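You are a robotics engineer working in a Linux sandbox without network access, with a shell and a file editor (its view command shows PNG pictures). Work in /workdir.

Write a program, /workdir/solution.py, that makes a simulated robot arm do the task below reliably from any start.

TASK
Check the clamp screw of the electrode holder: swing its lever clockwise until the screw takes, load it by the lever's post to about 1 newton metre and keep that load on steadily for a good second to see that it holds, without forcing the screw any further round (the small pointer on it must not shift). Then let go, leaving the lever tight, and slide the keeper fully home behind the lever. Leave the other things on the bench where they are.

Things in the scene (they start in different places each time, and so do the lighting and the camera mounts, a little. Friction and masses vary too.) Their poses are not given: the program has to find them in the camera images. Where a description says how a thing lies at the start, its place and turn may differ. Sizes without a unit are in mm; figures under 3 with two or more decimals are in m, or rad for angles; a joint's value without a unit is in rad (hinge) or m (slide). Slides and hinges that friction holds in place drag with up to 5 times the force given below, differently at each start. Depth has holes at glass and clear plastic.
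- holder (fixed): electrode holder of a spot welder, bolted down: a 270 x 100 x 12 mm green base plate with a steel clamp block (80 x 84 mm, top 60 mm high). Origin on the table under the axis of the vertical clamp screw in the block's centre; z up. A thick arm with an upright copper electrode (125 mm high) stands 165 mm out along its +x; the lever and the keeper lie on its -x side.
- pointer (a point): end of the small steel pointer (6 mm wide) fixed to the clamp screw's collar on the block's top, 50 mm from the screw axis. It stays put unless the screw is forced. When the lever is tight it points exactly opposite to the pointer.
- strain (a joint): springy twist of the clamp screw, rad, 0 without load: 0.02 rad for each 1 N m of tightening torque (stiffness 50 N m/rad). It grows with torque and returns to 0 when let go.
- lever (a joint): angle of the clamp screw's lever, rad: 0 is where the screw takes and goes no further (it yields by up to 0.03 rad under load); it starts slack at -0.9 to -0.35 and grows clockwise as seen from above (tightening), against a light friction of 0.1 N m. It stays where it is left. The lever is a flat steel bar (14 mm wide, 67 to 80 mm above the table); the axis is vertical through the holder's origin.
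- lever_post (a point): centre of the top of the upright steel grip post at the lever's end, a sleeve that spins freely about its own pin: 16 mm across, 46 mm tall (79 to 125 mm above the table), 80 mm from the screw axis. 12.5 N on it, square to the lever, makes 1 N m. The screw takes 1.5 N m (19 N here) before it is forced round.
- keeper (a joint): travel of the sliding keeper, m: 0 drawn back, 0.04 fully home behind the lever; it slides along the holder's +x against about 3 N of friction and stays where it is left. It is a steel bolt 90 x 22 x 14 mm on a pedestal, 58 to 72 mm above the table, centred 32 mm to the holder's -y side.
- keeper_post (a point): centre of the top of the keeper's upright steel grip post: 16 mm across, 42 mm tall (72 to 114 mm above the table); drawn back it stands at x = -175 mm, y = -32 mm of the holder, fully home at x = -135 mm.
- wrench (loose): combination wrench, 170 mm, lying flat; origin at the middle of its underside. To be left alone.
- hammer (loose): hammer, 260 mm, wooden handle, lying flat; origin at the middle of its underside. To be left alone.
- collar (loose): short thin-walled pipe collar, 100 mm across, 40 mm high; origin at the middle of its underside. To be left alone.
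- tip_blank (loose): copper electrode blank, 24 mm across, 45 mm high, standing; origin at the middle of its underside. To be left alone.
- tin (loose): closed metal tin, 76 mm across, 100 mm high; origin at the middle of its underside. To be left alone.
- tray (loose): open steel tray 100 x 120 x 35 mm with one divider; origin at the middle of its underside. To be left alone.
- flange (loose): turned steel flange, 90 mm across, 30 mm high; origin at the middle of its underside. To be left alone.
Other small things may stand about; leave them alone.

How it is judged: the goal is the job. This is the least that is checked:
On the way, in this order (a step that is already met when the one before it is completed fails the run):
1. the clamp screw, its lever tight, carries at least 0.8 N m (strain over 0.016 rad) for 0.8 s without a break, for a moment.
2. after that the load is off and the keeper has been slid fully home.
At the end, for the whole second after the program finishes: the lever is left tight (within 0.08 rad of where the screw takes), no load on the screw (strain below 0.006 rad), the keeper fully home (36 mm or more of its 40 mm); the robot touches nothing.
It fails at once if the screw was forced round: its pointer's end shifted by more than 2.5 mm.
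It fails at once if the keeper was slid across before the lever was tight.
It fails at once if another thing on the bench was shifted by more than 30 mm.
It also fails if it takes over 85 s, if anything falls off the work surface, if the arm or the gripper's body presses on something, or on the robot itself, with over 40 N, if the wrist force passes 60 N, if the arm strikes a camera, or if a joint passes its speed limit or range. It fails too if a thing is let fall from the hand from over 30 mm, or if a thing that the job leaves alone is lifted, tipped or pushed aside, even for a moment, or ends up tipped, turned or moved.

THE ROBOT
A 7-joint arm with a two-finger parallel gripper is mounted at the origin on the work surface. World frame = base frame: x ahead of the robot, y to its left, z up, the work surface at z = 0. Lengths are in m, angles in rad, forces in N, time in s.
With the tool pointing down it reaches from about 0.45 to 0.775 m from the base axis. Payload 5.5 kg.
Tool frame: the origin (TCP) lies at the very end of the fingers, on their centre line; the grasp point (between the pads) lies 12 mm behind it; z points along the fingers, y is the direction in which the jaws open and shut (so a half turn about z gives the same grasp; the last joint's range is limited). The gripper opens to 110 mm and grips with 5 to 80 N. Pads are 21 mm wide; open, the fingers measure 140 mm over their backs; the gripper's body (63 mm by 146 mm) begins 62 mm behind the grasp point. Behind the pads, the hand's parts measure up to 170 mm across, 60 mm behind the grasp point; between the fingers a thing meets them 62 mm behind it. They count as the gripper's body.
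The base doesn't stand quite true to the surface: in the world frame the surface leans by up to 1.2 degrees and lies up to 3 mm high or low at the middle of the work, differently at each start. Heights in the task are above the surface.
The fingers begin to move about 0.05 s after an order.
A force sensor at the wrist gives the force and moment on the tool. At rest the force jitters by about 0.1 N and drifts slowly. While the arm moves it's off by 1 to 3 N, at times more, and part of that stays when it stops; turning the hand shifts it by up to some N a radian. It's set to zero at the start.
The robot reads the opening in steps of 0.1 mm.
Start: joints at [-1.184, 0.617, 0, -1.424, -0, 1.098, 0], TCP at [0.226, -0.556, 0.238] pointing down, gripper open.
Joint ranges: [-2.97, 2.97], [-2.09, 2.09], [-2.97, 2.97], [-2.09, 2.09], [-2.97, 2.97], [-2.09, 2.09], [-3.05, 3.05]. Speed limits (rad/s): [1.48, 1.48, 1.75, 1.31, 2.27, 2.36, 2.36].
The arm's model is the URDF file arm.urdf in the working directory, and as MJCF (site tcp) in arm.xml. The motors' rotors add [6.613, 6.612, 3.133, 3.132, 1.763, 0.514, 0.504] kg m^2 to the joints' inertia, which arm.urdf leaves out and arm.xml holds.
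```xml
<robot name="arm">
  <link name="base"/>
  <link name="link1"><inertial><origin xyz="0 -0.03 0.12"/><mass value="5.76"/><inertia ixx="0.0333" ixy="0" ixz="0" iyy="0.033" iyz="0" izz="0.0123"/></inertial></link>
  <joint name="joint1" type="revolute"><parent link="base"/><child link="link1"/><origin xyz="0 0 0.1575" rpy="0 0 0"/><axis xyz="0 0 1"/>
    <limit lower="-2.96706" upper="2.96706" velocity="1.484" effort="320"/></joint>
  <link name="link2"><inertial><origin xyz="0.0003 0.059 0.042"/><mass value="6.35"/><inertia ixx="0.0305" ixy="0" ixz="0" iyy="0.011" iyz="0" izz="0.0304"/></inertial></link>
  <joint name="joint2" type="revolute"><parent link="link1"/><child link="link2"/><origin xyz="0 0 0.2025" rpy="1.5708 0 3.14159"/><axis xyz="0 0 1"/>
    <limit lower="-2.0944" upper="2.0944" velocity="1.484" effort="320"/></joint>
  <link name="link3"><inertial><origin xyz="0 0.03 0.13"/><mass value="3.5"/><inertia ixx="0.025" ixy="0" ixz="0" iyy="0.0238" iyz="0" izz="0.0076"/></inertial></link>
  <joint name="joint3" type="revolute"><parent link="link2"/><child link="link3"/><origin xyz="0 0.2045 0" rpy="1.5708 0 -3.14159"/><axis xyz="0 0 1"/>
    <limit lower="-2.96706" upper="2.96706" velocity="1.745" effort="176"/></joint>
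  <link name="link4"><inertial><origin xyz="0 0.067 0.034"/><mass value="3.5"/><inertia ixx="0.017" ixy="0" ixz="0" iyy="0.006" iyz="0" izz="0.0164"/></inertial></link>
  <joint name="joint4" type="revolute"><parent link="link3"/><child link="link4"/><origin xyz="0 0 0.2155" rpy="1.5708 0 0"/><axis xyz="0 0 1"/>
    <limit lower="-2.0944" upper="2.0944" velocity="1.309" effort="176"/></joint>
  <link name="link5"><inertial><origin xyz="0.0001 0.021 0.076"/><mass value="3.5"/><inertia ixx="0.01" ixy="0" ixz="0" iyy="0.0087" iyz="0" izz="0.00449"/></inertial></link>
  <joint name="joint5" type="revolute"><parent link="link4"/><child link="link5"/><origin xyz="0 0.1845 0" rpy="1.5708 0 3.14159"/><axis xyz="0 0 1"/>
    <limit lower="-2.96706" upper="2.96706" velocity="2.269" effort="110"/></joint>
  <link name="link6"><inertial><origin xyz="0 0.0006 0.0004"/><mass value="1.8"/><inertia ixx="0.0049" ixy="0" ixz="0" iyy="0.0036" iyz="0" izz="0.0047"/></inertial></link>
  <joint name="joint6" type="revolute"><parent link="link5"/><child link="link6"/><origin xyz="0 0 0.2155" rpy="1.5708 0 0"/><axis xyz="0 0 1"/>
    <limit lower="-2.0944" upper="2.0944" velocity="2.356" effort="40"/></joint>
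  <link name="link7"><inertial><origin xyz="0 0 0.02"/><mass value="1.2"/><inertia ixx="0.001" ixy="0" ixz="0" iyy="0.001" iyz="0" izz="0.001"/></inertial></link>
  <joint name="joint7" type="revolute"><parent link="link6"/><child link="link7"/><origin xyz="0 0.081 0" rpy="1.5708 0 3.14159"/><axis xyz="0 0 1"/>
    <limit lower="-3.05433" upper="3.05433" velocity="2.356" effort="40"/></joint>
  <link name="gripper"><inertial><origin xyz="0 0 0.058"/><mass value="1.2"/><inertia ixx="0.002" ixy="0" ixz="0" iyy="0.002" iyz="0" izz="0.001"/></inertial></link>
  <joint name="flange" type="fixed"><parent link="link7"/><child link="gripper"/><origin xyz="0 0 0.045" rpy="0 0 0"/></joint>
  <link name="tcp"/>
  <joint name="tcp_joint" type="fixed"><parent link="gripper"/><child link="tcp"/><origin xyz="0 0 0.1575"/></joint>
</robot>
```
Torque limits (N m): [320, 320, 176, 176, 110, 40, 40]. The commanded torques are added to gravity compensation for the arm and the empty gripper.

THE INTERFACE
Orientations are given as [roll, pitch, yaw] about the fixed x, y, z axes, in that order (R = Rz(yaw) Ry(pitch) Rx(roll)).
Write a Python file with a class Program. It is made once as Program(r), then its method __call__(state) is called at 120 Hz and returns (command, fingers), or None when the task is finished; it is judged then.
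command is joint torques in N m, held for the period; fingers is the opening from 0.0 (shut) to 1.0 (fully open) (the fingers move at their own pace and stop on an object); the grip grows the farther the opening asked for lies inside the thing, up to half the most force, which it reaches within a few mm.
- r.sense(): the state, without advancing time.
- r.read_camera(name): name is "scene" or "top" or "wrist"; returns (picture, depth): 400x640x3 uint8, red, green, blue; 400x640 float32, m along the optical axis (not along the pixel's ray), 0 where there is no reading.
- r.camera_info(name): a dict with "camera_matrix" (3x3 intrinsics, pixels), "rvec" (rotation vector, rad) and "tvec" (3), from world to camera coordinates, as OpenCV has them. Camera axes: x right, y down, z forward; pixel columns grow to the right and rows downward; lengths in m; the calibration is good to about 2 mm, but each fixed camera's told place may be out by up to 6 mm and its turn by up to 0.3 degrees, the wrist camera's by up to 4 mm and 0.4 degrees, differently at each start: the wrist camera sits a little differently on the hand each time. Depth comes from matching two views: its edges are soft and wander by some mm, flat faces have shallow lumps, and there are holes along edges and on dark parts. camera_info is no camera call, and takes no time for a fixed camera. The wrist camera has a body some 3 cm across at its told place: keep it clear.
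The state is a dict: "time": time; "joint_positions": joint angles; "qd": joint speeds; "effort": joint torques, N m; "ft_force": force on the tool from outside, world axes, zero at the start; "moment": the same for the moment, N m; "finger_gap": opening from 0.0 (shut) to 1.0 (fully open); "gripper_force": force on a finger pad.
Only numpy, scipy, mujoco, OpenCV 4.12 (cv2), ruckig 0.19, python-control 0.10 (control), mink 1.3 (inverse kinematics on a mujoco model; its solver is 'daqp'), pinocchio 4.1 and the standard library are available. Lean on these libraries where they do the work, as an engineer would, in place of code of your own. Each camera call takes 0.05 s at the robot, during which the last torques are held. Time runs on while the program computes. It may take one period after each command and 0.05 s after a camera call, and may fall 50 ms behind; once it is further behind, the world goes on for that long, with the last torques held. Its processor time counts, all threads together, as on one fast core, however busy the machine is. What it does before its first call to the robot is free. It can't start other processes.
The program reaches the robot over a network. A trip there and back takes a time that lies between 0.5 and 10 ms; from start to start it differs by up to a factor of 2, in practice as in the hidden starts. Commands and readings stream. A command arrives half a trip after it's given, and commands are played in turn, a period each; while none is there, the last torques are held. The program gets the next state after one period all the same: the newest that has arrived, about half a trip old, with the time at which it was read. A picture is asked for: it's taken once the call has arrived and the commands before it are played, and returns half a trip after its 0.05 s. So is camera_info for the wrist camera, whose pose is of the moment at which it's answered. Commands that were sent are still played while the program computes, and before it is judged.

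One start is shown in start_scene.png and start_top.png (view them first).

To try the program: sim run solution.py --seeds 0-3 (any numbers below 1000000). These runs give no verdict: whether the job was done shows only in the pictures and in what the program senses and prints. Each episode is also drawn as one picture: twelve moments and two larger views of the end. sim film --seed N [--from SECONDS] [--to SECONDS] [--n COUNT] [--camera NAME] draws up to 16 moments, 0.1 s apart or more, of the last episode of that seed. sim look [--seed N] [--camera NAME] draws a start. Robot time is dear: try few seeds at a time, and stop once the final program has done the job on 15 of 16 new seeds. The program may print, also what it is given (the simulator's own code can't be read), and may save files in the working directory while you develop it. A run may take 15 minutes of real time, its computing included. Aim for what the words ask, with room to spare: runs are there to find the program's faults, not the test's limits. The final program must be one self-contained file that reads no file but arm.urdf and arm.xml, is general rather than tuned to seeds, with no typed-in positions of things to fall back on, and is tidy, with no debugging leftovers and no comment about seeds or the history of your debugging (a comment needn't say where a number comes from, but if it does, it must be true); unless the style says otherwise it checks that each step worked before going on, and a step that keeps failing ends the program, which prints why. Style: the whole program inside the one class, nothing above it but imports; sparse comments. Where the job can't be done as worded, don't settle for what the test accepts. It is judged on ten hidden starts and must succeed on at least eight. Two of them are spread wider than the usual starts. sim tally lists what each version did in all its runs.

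View /workdir/start_scene.png

View /workdir/start_top.png

```bash
cd /workdir; ls -la; cat arm.xml; sim --help; nproc
```

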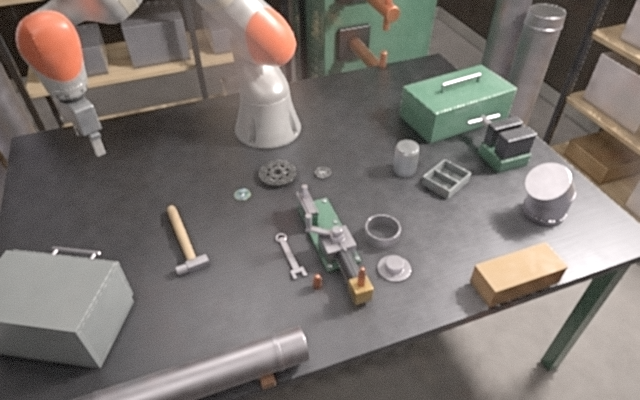

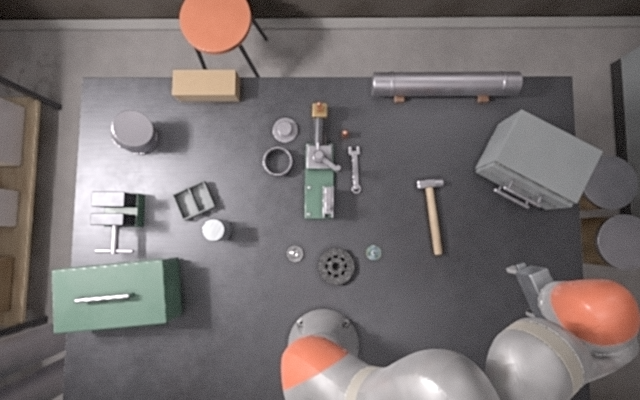

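```text
total 760
drwxr-xr-x  3 agent agent   4096 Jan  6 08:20 .
drwxr-xr-x 23 root  root    4096 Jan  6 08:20 ..
-rw-r--r--  1 agent agent   3287 Jan  1  1970 arm.urdf
-rw-r--r--  1 agent agent   2241 Jan  1  1970 arm.xml
drwxr-xr-x  2 agent agent   4096 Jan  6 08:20 pics
-rw-r--r--  1 agent agent 390466 Jan  1  1970 start_scene.png
-rw-r--r--  1 agent agent 364434 Jan  1  1970 start_top.png
<mujoco model="arm">
  <compiler angle="radian" eulerseq="XYZ"/>
  <worldbody>
    <body name="link1" pos="0 0 0.1575" euler="0 0 0">
      <joint name="joint1" axis="0 0 1" range="-2.96706 2.96706" armature="6.61"/>
      <inertial pos="0 -0.03 0.12" mass="5.76" fullinertia="0.0333 0.033 0.0123 0 0 0"/>
      <body name="link2" pos="0 0 0.2025" euler="1.5708 0 3.14159">
        <joint name="joint2" axis="0 0 1" range="-2.0944 2.0944" armature="6.61"/>
        <inertial pos="0.0003 0.059 0.042" mass="6.35" fullinertia="0.0305 0.011 0.0304 0 0 0"/>
        <body name="link3" pos="0 0.2045 0" euler="1.5708 0 -3.14159">
          <joint name="joint3" axis="0 0 1" range="-2.96706 2.96706" armature="3.13"/>
          <inertial pos="0 0.03 0.13" mass="3.5" fullinertia="0.025 0.0238 0.0076 0 0 0"/>
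          <body name="link4" pos="0 0 0.2155" euler="1.5708 0 0">
            <joint name="joint4" axis="0 0 1" range="-2.0944 2.0944" armature="3.13"/>
            <inertial pos="0 0.067 0.034" mass="3.5" fullinertia="0.017 0.006 0.0164 0 0 0"/>
            <body name="link5" pos="0 0.1845 0" euler="1.5708 0 3.14159">
              <joint name="joint5" axis="0 0 1" range="-2.96706 2.96706" armature="1.76"/>
              <inertial pos="0.0001 0.021 0.076" mass="3.5" fullinertia="0.01 0.0087 0.00449 0 0 0"/>
              <body name="link6" pos="0 0 0.2155" euler="1.5708 0 0">
                <joint name="joint6" axis="0 0 1" range="-2.0944 2.0944" armature="0.514"/>
                <inertial pos="0 0.0006 0.0004" mass="1.8" fullinertia="0.0049 0.0036 0.0047 0 0 0"/>
                <body name="link7" pos="0 0.081 0" euler="1.5708 0 3.14159">
                  <joint name="joint7" axis="0 0 1" range="-3.05433 3.05433" armature="0.504"/>
                  <inertial pos="0 0 0.02" mass="1.2" fullinertia="0.001 0.001 0.001 0 0 0"/>
                  <body name="gripper" pos="0 0 0.045" euler="0 0 0">
                    <inertial pos="0 0 0.058" mass="1.2" diaginertia="0.002 0.002 0.001"/>
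                    <site name="tcp" pos="0 0 0.1575"/>
                  </body>
                </body>
              </body>
            </body>
          </body>
        </body>
      </body>
    </body>
  </worldbody>
</mujoco>usage: sim [-h] {run,look,film,tally} ...

positional arguments:
  {run,look,film,tally}

options:
  -h, --help            show this help message and exit
4
```

```bash
cd /workdir; for c in run look film tally; do sim $c --help; done; ls pics; for s in 1 2 3; do sim look --seed $s --camera top; done; sim look --seed 1 --camera wrist; python3 -c "import matplotlib; print(matplotlib.__version__)"
```

```text
usage: sim run [-h] [--seeds SEEDS] [--film] program

positional arguments:
  program

options:
  -h, --help     show this help message and exit
  --seeds SEEDS
  --film
usage: sim look [-h] [--seed SEED] [--camera CAMERA]

options:
  -h, --help       show this help message and exit
  --seed SEED
  --camera CAMERA
usage: sim film [-h] [--seed SEED] [--from START] [--to STOP] [--n N]
                [--camera CAMERA]

options:
  -h, --help       show this help message and exit
  --seed SEED
  --from START
  --to STOP
  --n N
  --camera CAMERA
usage: sim tally [-h] [program]

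positional arguments:
  program

options:
  -h, --help  show this help message and exit
picture: /workdir/pics/look_1.png
picture: /workdir/pics/look_2.png
picture: /workdir/pics/look_3.png
picture: /workdir/pics/look_4.png
3.11.2
```

View /workdir/pics/look_1.png

View /workdir/pics/look_2.png

View /workdir/pics/look_3.png

View /workdir/pics/look_4.png

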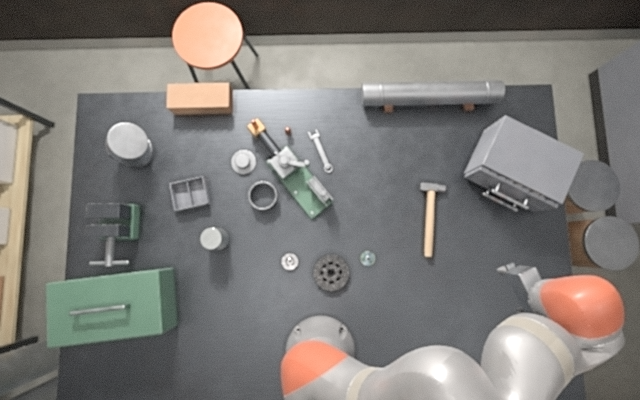

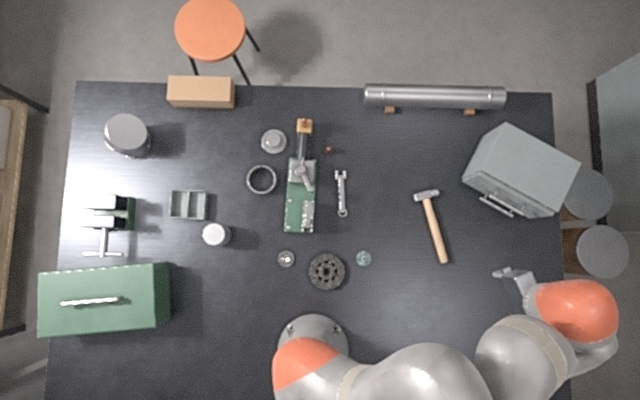

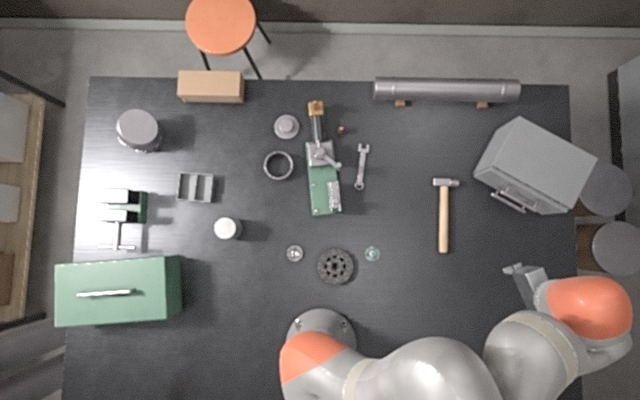

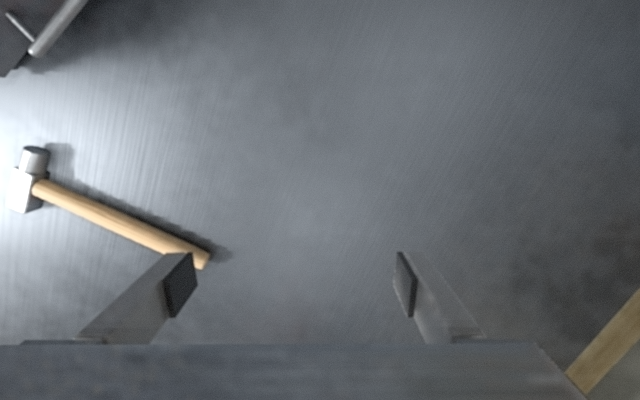

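```bash
cd /workdir; mkdir -p data; cat > probe0.py <<'E'
import numpy as np, pickle, time, os
class Program:
    def __init__(s, r):
        s.r=r
    def __call__(s, st):
        d={'st':st}
        for n in ['top','scene','wrist']:
            d[n]=(s.r.read_camera(n), s.r.camera_info(n))
        k=len([f for f in os.listdir('data') if f.startswith('p0')])
        pickle.dump(d,open(f'data/p0_{time.time_ns()}.pkl','wb'))
        print(st, {n:d[n][1] for n in ['top','scene','wrist']})
        return None
E
sim run probe0.py --seeds 1-2; ls data
```

```text
seed 1: ran (1.46 s)
  peaks (forces smoothed over 0.04 s; joint_speed as a share of its limit): {'wrist_N': 0.46, 'joint_speed': 0.01}
  printed:
    {'time': 0.0, 'joint_positions': array([-1.18400877e+00,  6.17864088e-01,  6.66647412e-07, -1.42482434e+00,
            1.78385584e-05,  1.09830264e+00, -1.07078752e-06]), 'qd': array([-5.15497409e-04, -2.71087170e-05,  6.45333940e-04,  4.99797380e-04,
            3.58462325e-04,  4.61324675e-04,  2.63970459e-04]), 'effort': array([ 9.64497297e-01, -6.00270985e+01, -5.99574056e-03,  2.48022954e+01,
           -5.80815101e-01, -1.47647439e-02,  8.82163386e-03]), 'ft_force': array([0., 0., 0.]), 'moment': array([ 0.00336835, -0.00770664,  0.00228009]), 'gripper_force': 0.0, 'finger_gap': 1.0004615384615385} {'top': {'camera_matrix': array([[365.40094365,   0.        , 321.38630252],
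           [  0.        , 365.40094365, 199.61393719],
           [  0.        ,   0.        ,   1.        ]]), 'rvec': array([ 2.14131791, -2.1850134 ,  0.12033083]), 'tvec': array([0.00471764, 0.51982423, 1.26497608])}, 'scene': {'camera_matrix': array([[479.42355217,   0.        , 316.33642587],
           [  0.        , 479.42355217, 204.18390525],
           [  0.        ,   0.        ,   1.        ]]), 'rvec': array([ 1.94532614,  1.38071935, -0.61457524]), 'tvec': array([-0.17056928, -0.25289327,  1.77544709])}, 'wrist': {'camera_matrix': array([[282.89483845,   0.        , 319.9634706 ],
           [  0.        , 282.89483845, 203.3903311 ],
           [  0.        ,   0.        ,   1.        ]]), 'rvec': array([-0.58452566,  2.98522583,  0.48337554]), 'tvec': array([-0.01059649,  0.52806472,  0.57156131])}}
seed 2: ran (1.46 s)
  peaks (forces smoothed over 0.04 s; joint_speed as a share of its limit): {'wrist_N': 0.45, 'joint_speed': 0.01}
  printed:
    {'time': 0.0, 'joint_positions': array([-1.18399208e+00,  6.17862106e-01,  1.42805278e-05, -1.42482420e+00,
            1.78172500e-05,  1.09830659e+00,  4.36274677e-07]), 'qd': array([ 3.70384814e-04,  2.11030425e-04,  3.59932222e-04, -4.55173089e-04,
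            2.84583628e-04,  1.48808293e-04,  7.90041886e-05]), 'effort': array([-4.98409397e-01, -5.98250166e+01, -7.30395965e-01,  2.48932391e+01,
           -6.62607086e-01, -3.93611094e-02, -1.50759168e-03]), 'ft_force': array([0., 0., 0.]), 'moment': array([ 0.00084831,  0.00442568, -0.00241039]), 'gripper_force': 0.0, 'finger_gap': 1.0004615384615385} {'top': {'camera_matrix': array([[365.40094365,   0.        , 321.38630252],
           [  0.        , 365.40094365, 199.61393719],
           [  0.        ,   0.        ,   1.        ]]), 'rvec': array([ 2.17654857, -2.14369815,  0.14993275]), 'tvec': array([-0.02876074,  0.52500401,  1.26036985])}, 'scene': {'camera_matrix': array([[479.42355217,   0.        , 316.33642587],
           [  0.        , 479.42355217, 204.18390525],
           [  0.        ,   0.        ,   1.        ]]), 'rvec': array([ 1.95775793,  1.42586423, -0.61007189]), 'tvec': array([-0.13933352, -0.2814533 ,  1.79032708])}, 'wrist': {'camera_matrix': array([[282.89483845,   0.        , 319.9634706 ],
           [  0.        , 282.89483845, 203.3903311 ],
           [  0.        ,   0.        ,   1.        ]]), 'rvec': array([-0.58456293,  2.98522521,  0.48337782]), 'tvec': array([-0.01059648,  0.52806305,  0.57156403])}}
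2 run
p0_1799223867108346881.pkl
p0_1799223867126517680.pkl
```

```bash
cd /workdir; cat > v0.py <<'E'
import numpy as np, pickle, glob, cv2, mujoco
import matplotlib; matplotlib.use('Agg'); import matplotlib.pyplot as plt
def cloud(dep,info):
    K=info['camera_matrix'];R=cv2.Rodrigues(info['rvec'])[0]
    v,u=np.mgrid[:400,:640]
    p=np.stack([(u-K[0,2])/K[0,0]*dep,(v-K[1,2])/K[1,1]*dep,dep],-1)
    return (p-info['tvec'])@R
if __name__=='__main__':
  fig,ax=plt.subplots(2,4,figsize=(20,11))
  m=mujoco.MjModel.from_xml_path('arm.xml');dd=mujoco.MjData(m)
  for i,f in enumerate(sorted(glob.glob('data/p0*'))):
    d=pickle.load(open(f,'rb'))
    for n in ['top','scene','wrist']:
        info=d[n][1];R=cv2.Rodrigues(info['rvec'])[0];print(n,-R.T@info['tvec'])
    dd.qpos[:]=d['st']['joint_positions'];mujoco.mj_forward(m,dd);Rt=dd.site_xmat[0].reshape(3,3)
    print(Rt,Rt.T@(-R.T@info['tvec']-dd.site_xpos[0]),Rt.T@R.T)
    for j,(n,sl) in enumerate([('top',np.s_[90:250,220:380]),('scene',np.s_[160:340,250:430])]):
        (im,dep),info=d[n];P=cloud(dep,info);z=np.where(dep>0,P[...,2],np.nan)
        ax[i,2*j].imshow(im[sl]);ax[i,2*j+1].imshow(z[sl],vmin=-.01,vmax=.13,cmap='turbo')
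  plt.tight_layout();plt.savefig('v.png',dpi=80)
E
python3 v0.py
```

View /workdir/v.png

```text
top [ 0.36009536 -0.00830748  1.31728922]
scene [ 1.45859025 -0.32058199  1.03616722]
wrist [ 0.24724076 -0.6351092   0.37570814]
[[-3.77233152e-01  9.26118290e-01  2.49444872e-04]
 [ 9.26118131e-01  3.77233233e-01 -5.43142241e-04]
 [-5.97112859e-04  2.61241589e-05 -9.99999821e-01]] [-0.08177997 -0.01061677 -0.13863967] [[ 5.33752750e-05  9.48709030e-01  3.16150554e-01]
 [-9.99999995e-01  7.80779299e-05 -6.54686893e-05]
 [-8.67951176e-05 -3.16150549e-01  9.48709030e-01]]
top [ 0.37507364 -0.00553633  1.31517797]
scene [ 1.46237896 -0.33266124  0.99802081]
wrist [ 0.24723055 -0.63511411  0.3757048 ]
[[-3.77208808e-01  9.26128207e-01  2.42829762e-04]
 [ 9.26128045e-01  3.77208886e-01 -5.47801879e-04]
 [-5.98932316e-04  1.82557593e-05 -9.99999820e-01]] [-0.08178039 -0.0106094  -0.13863733] [[ 4.94998615e-05  9.48708291e-01  3.16152772e-01]
 [-9.99999995e-01  7.52591430e-05 -6.92674985e-05]
 [-8.95080369e-05 -3.16152767e-01  9.48708290e-01]]
```

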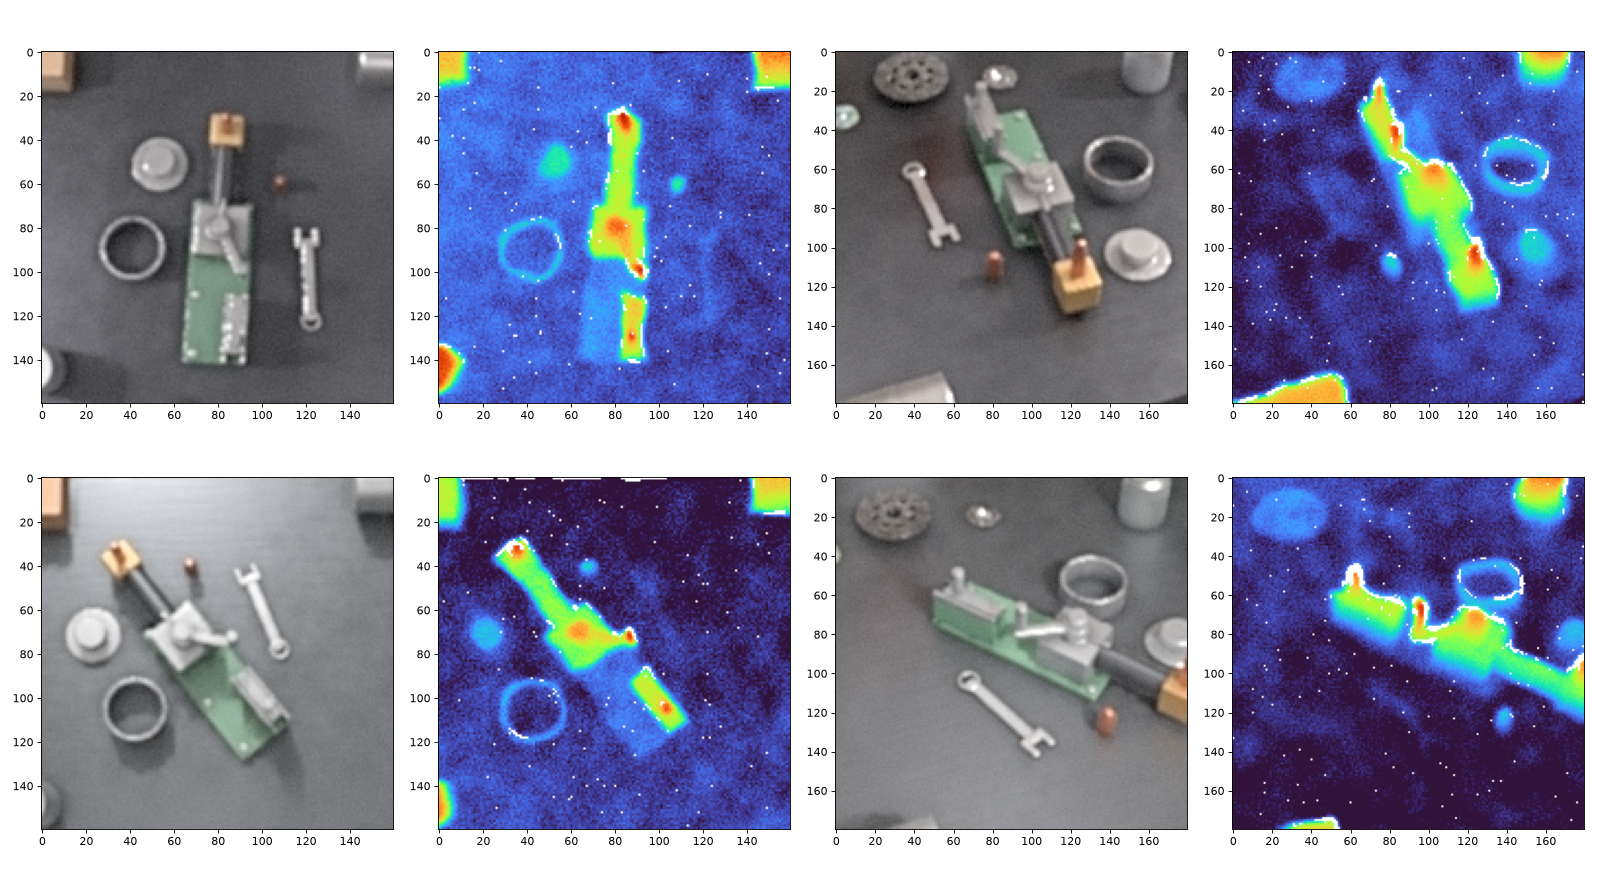

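```bash
cd /workdir; cat > solution.py <<'E'
import cv2
import mink
import mujoco
import numpy as np
from ruckig import InputParameter, Ruckig, Trajectory
from scipy.spatial.transform import Rotation


class Program:
    DT = 1 / 120
    CELL = 0.005

    class Failure(Exception):
        pass

    def __init__(self, r):
        self.r = r
        self.model = mujoco.MjModel.from_xml_path("arm.xml")
        self.data = mujoco.MjData(self.model)
        self.mass = np.zeros((7, 7))
        self.model.opt.gravity[:] = 0
        self.ik = mink.Configuration(self.model)
        self.tool_task = mink.FrameTask("tcp", "site", 1.0, 0.3)
        self.elbow_task = mink.PostureTask(self.model, [0, 0, 0.05, 0, 0, 0, 0])
        self.elbow_task.set_target(np.zeros(7))
        self.limits = [mink.ConfigurationLimit(self.model, min_distance_from_limits=0.04)]
        self.templates = [(a, self.template(a)) for a in np.radians(np.arange(-180, 180, 4))]
        self.fingers = 1.0
        self.q_ref = None
        self.v_ref = np.zeros(7)
        self.a_ref = np.zeros(7)
        self.integral = np.zeros(7)
        self.script = self.job()

    def __call__(self, state):
        self.state = state
        self.q = np.asarray(state["joint_positions"])
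        if self.q_ref is None:
            self.q_ref = self.q.copy()
        self.data.qpos[:] = self.q
        self.data.qvel[:] = state["qd"]
        mujoco.mj_forward(self.model, self.data)
        self.tcp = self.data.site_xpos[0].copy()
        self.force = np.asarray(state["ft_force"])
        try:
            next(self.script)
        except StopIteration:
            return None
        return self.servo(), self.fingers

    def servo(self):
        mujoco.mj_fullM(self.model, self.mass, self.data.qM)
        error = self.q_ref - self.q
        self.integral = np.clip(self.integral + 1500 * error * self.DT, -4, 4)
        acc = self.a_ref + 500 * error + 36 * (self.v_ref - self.data.qvel) + self.integral
        return self.mass @ acc + self.data.qfrc_bias

    def solve(self, position, rotation, q, iterations):
        self.ik.update(q)
        self.tool_task.set_target(mink.SE3.from_rotation_and_translation(mink.SO3.from_matrix(rotation), position))
        for _ in range(iterations):
            v = mink.solve_ik(self.ik, [self.tool_task, self.elbow_task], 1.0, "daqp", 1e-5, limits=self.limits)
            self.ik.integrate_inplace(v, 1.0)
        return self.ik.q

    def profile(self, start, goal, speed, acc):
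        n = len(start)
        inp, path = InputParameter(n), Trajectory(n)
        inp.current_position, inp.target_position = list(start), list(goal)
        inp.max_velocity, inp.max_acceleration, inp.max_jerk = [speed] * n, [acc] * n, [6 * acc] * n
        Ruckig(n).calculate(inp, path)
        for t in np.arange(self.DT, path.duration + self.DT, self.DT):
            yield np.array(path.at_time(min(t, path.duration)))

    def wait(self, seconds):
        self.v_ref, self.a_ref = np.zeros(7), np.zeros(7)
        for _ in range(round(seconds / self.DT)):
            yield

    def move_joints(self, goal):
        for self.q_ref, self.v_ref, self.a_ref in self.profile(self.q_ref, goal, 0.8, 1.6):
            yield
        yield from self.wait(0.1)

    def down(self, yaw):
        return Rotation.from_euler("yz", [np.pi, yaw]).as_matrix()

    def cloud(self, name):
        info = self.r.camera_info(name)
        picture, depth = self.r.read_camera(name)
        self.shots.append((name, picture, depth, info, self.q.copy()))
        k = info["camera_matrix"]
        v, u = np.nonzero(depth > 0)
        z = depth[v, u]
        points = np.column_stack([(u - k[0, 2]) / k[0, 0] * z, (v - k[1, 2]) / k[1, 1] * z, z])
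        return (points - info["tvec"]) @ cv2.Rodrigues(np.asarray(info["rvec"]))[0]

    def template(self, yaw):
        x, y = np.mgrid[-44:45, -44:45] * self.CELL
        u, v = x * np.cos(yaw) + y * np.sin(yaw), y * np.cos(yaw) - x * np.sin(yaw)
        h = np.zeros_like(u)
        h[(u > -.2) & (u < .2) & (abs(v) < .06)] = 0.001
        h[(abs(u) < .04) & (abs(v) < .042)] = .06
        h[(u > 0) & (u < .185) & (abs(v) < .017)] = .06
        h[(u > -.195) & (u < -.105) & (abs(v + .032) < .014)] = .06
        t = np.where(h > .01, 1.0, np.where(h > 0, -0.7, 0))
        return t.astype(np.float32)

    def job(self):
        import pickle, time
        self.shots = []
        yield from self.wait(0.1)
        p = self.cloud("top")
        ij = np.round((p[:, :2] - [0.1, -0.6]) / self.CELL).astype(int)
        ok = (ij >= 0).all(1) & (ij < [190, 240]).all(1)
        g = np.zeros((190, 240), np.float32)
        g[ij[ok, 0], ij[ok, 1]] = p[ok, 2] > 0.035
        best = (-1e9,)
        for a, t in self.templates:
            _, s, _, at = cv2.minMaxLoc(cv2.matchTemplate(g, t, cv2.TM_CCORR))
            best = max(best, (s, a, at))
            yield
        s, yaw, at = best
        o = np.array([0.1 + (at[1] + 44) * self.CELL, -0.6 + (at[0] + 44) * self.CELL, 0])
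        print(s, yaw, o)
        R = Rotation.from_euler("z", yaw).as_matrix()
        log = []
        def rec(gen):
            for _ in gen:
                log.append(np.r_[self.state['time'], self.q_ref, self.q, self.force, self.tcp, self.mass @ self.integral, self.state['effort']])
                yield
        for off, dy in [([-.11, -.02, .22], 0), ([-.11, -.02, .17], 0), ([-.11, -.02, .2], 1.57), ([-.11, -.02, .2], -1.57)]:
            q = self.solve(o + R @ off, self.down(yaw + dy), self.q_ref, 12)
            yield from rec(self.move_joints(q))
            yield from rec(self.wait(0.7))
            self.cloud("wrist")
        pickle.dump((o, yaw, self.shots, np.array(log)), open(f"data/p1_{time.time_ns()}.pkl", "wb"))
E
cp solution.py probe1.py; sim run probe1.py --seeds 1-3
```

```text
seed 1: stopped at 0.00 s: the program stopped with an error, or used up its computing time (0.0 s)
  peaks (forces smoothed over 0.04 s; joint_speed as a share of its limit): {'wrist_N': 0.0, 'joint_speed': 0.0}
  printed:
    Traceback (most recent call last):
      File "/workdir/probe1.py", line 49, in __call__
        return self.servo(), self.fingers
               ~~~~~~~~~~^^
      File "/workdir/probe1.py", line 52, in servo
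        mujoco.mj_fullM(self.model, self.mass, self.data.qM)
        ~~~~~~~~~~~~~~~^^^^^^^^^^^^^^^^^^^^^^^^^^^^^^^^^^^^^
    TypeError: mj_fullM(): incompatible function arguments. The following argument types are supported:
        1. (m: mujoco._structs.MjModel, d: mujoco._structs.MjData, dst: typing.Annotated[numpy.typing.NDArray[numpy.float64], "[m, n]", "flags.writeable", "flags.c_contiguous"]) -> None
    
    Invoked with: <mujoco._structs.MjModel object at 0x7fbc87772c30>, array([[0., 0., 0., 0., 0., 0., 0.],
           [0., 0., 0., 0., 0., 0., 0.],
           [0., 0., 0., 0., 0., 0., 0.],
           [0., 0., 0., 0., 0., 0., 0.],
           [0., 0., 0., 0., 0., 0., 0.],
           [0., 0., 0., 0., 0., 0., 0.],
           [0., 0., 0., 0., 0., 0., 0.]]), array([ 9.46874011e+00,  1.03001954e+01,  1.19524874e-02,  4.26019507e+00,
            4.93267883e-02,  1.65603111e+00,  4.26580238e+00, -3.91494072e-03,
           -1.19119896e+00,  1.21801079e-02,  1.81537601e+00, -1.88561698e-02,
            1.50980701e-01,  2.33002624e-02,  1.77743733e-01,  5.74569048e-01,
           -3.75346622e-07, -1.23024442e-01,  2.16519858e-06,  5.62120967e-03,
            2.89868486e-06,  5.06000000e-01, -7.34641021e-09,  9.10221057e-04,
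           -3.11085989e-08, -1.62953799e-03,  4.38528787e-08, -1.99999964e-03])
seed 2: stopped at 0.00 s: the program stopped with an error, or used up its computing time (0.0 s)
  peaks (forces smoothed over 0.04 s; joint_speed as a share of its limit): {'wrist_N': 0.0, 'joint_speed': 0.0}
  printed:
    Traceback (most recent call last):
      File "/workdir/probe1.py", line 49, in __call__
        return self.servo(), self.fingers
               ~~~~~~~~~~^^
      File "/workdir/probe1.py", line 52, in servo
        mujoco.mj_fullM(self.model, self.mass, self.data.qM)
        ~~~~~~~~~~~~~~~^^^^^^^^^^^^^^^^^^^^^^^^^^^^^^^^^^^^^
    TypeError: mj_fullM(): incompatible function arguments. The following argument types are supported:
        1. (m: mujoco._structs.MjModel, d: mujoco._structs.MjData, dst: typing.Annotated[numpy.typing.NDArray[numpy.float64], "[m, n]", "flags.writeable", "flags.c_contiguous"]) -> None
    
    Invoked with: <mujoco._structs.MjModel object at 0x7f6e59deb9b0>, array([[0., 0., 0., 0., 0., 0., 0.],
           [0., 0., 0., 0., 0., 0., 0.],
           [0., 0., 0., 0., 0., 0., 0.],
           [0., 0., 0., 0., 0., 0., 0.],
           [0., 0., 0., 0., 0., 0., 0.],
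           [0., 0., 0., 0., 0., 0., 0.],
           [0., 0., 0., 0., 0., 0., 0.]]), array([ 9.46873474e+00,  1.03001949e+01,  1.19470594e-02,  4.26019399e+00,
            4.93095263e-02,  1.65602950e+00,  4.26580142e+00, -3.91494410e-03,
           -1.19119820e+00,  1.21706649e-02,  1.81537619e+00, -1.88561728e-02,
            1.50980849e-01,  2.32989853e-02,  1.77744128e-01,  5.74569048e-01,
           -3.75345442e-07, -1.23023960e-01,  2.16259420e-06,  5.62041001e-03,
            2.93985047e-06,  5.06000000e-01, -7.34641022e-09,  9.10214032e-04,
           -3.10706639e-08, -1.62954240e-03,  5.96011546e-08, -1.99999964e-03])
seed 3: stopped at 0.00 s: the program stopped with an error, or used up its computing time (0.0 s)
  peaks (forces smoothed over 0.04 s; joint_speed as a share of its limit): {'wrist_N': 0.0, 'joint_speed': 0.0}
  printed:
    Traceback (most recent call last):
      File "/workdir/probe1.py", line 49, in __call__
        return self.servo(), self.fingers
               ~~~~~~~~~~^^
      File "/workdir/probe1.py", line 52, in servo
        mujoco.mj_fullM(self.model, self.mass, self.data.qM)
        ~~~~~~~~~~~~~~~^^^^^^^^^^^^^^^^^^^^^^^^^^^^^^^^^^^^^
    TypeError: mj_fullM(): incompatible function arguments. The following argument types are supported:
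        1. (m: mujoco._structs.MjModel, d: mujoco._structs.MjData, dst: typing.Annotated[numpy.typing.NDArray[numpy.float64], "[m, n]", "flags.writeable", "flags.c_contiguous"]) -> None
    
    Invoked with: <mujoco._structs.MjModel object at 0x7f974b11a2f0>, array([[0., 0., 0., 0., 0., 0., 0.],
           [0., 0., 0., 0., 0., 0., 0.],
           [0., 0., 0., 0., 0., 0., 0.],
           [0., 0., 0., 0., 0., 0., 0.],
           [0., 0., 0., 0., 0., 0., 0.],
           [0., 0., 0., 0., 0., 0., 0.],
           [0., 0., 0., 0., 0., 0., 0.]]), array([ 9.46875292e+00,  1.03002069e+01,  1.19453724e-02,  4.26019605e+00,
            4.93039356e-02,  1.65603571e+00,  4.26580329e+00, -3.91516063e-03,
           -1.19120516e+00,  1.21673101e-02,  1.81537584e+00, -1.88552647e-02,
            1.50980808e-01,  2.32976966e-02,  1.77744430e-01,  5.74569048e-01,
           -3.75347739e-07, -1.23024898e-01,  2.92773333e-06,  5.62229085e-03,
            3.88037803e-06,  5.06000000e-01, -7.34641019e-09,  9.10227711e-04,
           -4.22653284e-08, -1.62952932e-03,  7.53683960e-08, -1.99999963e-03])
3 run
```

```bash
cd /workdir; sed -i 's/mj_fullM(self.model, self.mass, self.data.qM)/mj_fullM(self.model, self.data, self.mass)/' probe1.py solution.py; sim run probe1.py --seeds 1 && sim run probe1.py --seeds 2-3
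```

```text
seed 1: ran (15.78 s)
  peaks (forces smoothed over 0.04 s; joint_speed as a share of its limit): {'wrist_N': 2.33, 'joint_speed': 0.54}
  printed:
    441.70001220703125 0.6283185307179586 [0.655 0.125 0.   ]
seed 1 drawn, picture: /workdir/pics/film_6_1.png
1 run
seed 2: ran (15.81 s)
  peaks (forces smoothed over 0.04 s; joint_speed as a share of its limit): {'wrist_N': 2.27, 'joint_speed': 0.54}
  printed:
    429.9999694824219 -0.06981317007977318 [0.625 0.05  0.   ]
seed 3: ran (15.64 s)
  peaks (forces smoothed over 0.04 s; joint_speed as a share of its limit): {'wrist_N': 2.29, 'joint_speed': 0.54}
  printed:
    457.70001220703125 0.13962634015954636 [0.665 0.01  0.   ]
seed 2 drawn, picture: /workdir/pics/film_8_2.png
seed 3 drawn, picture: /workdir/pics/film_8_3.png
2 run
```

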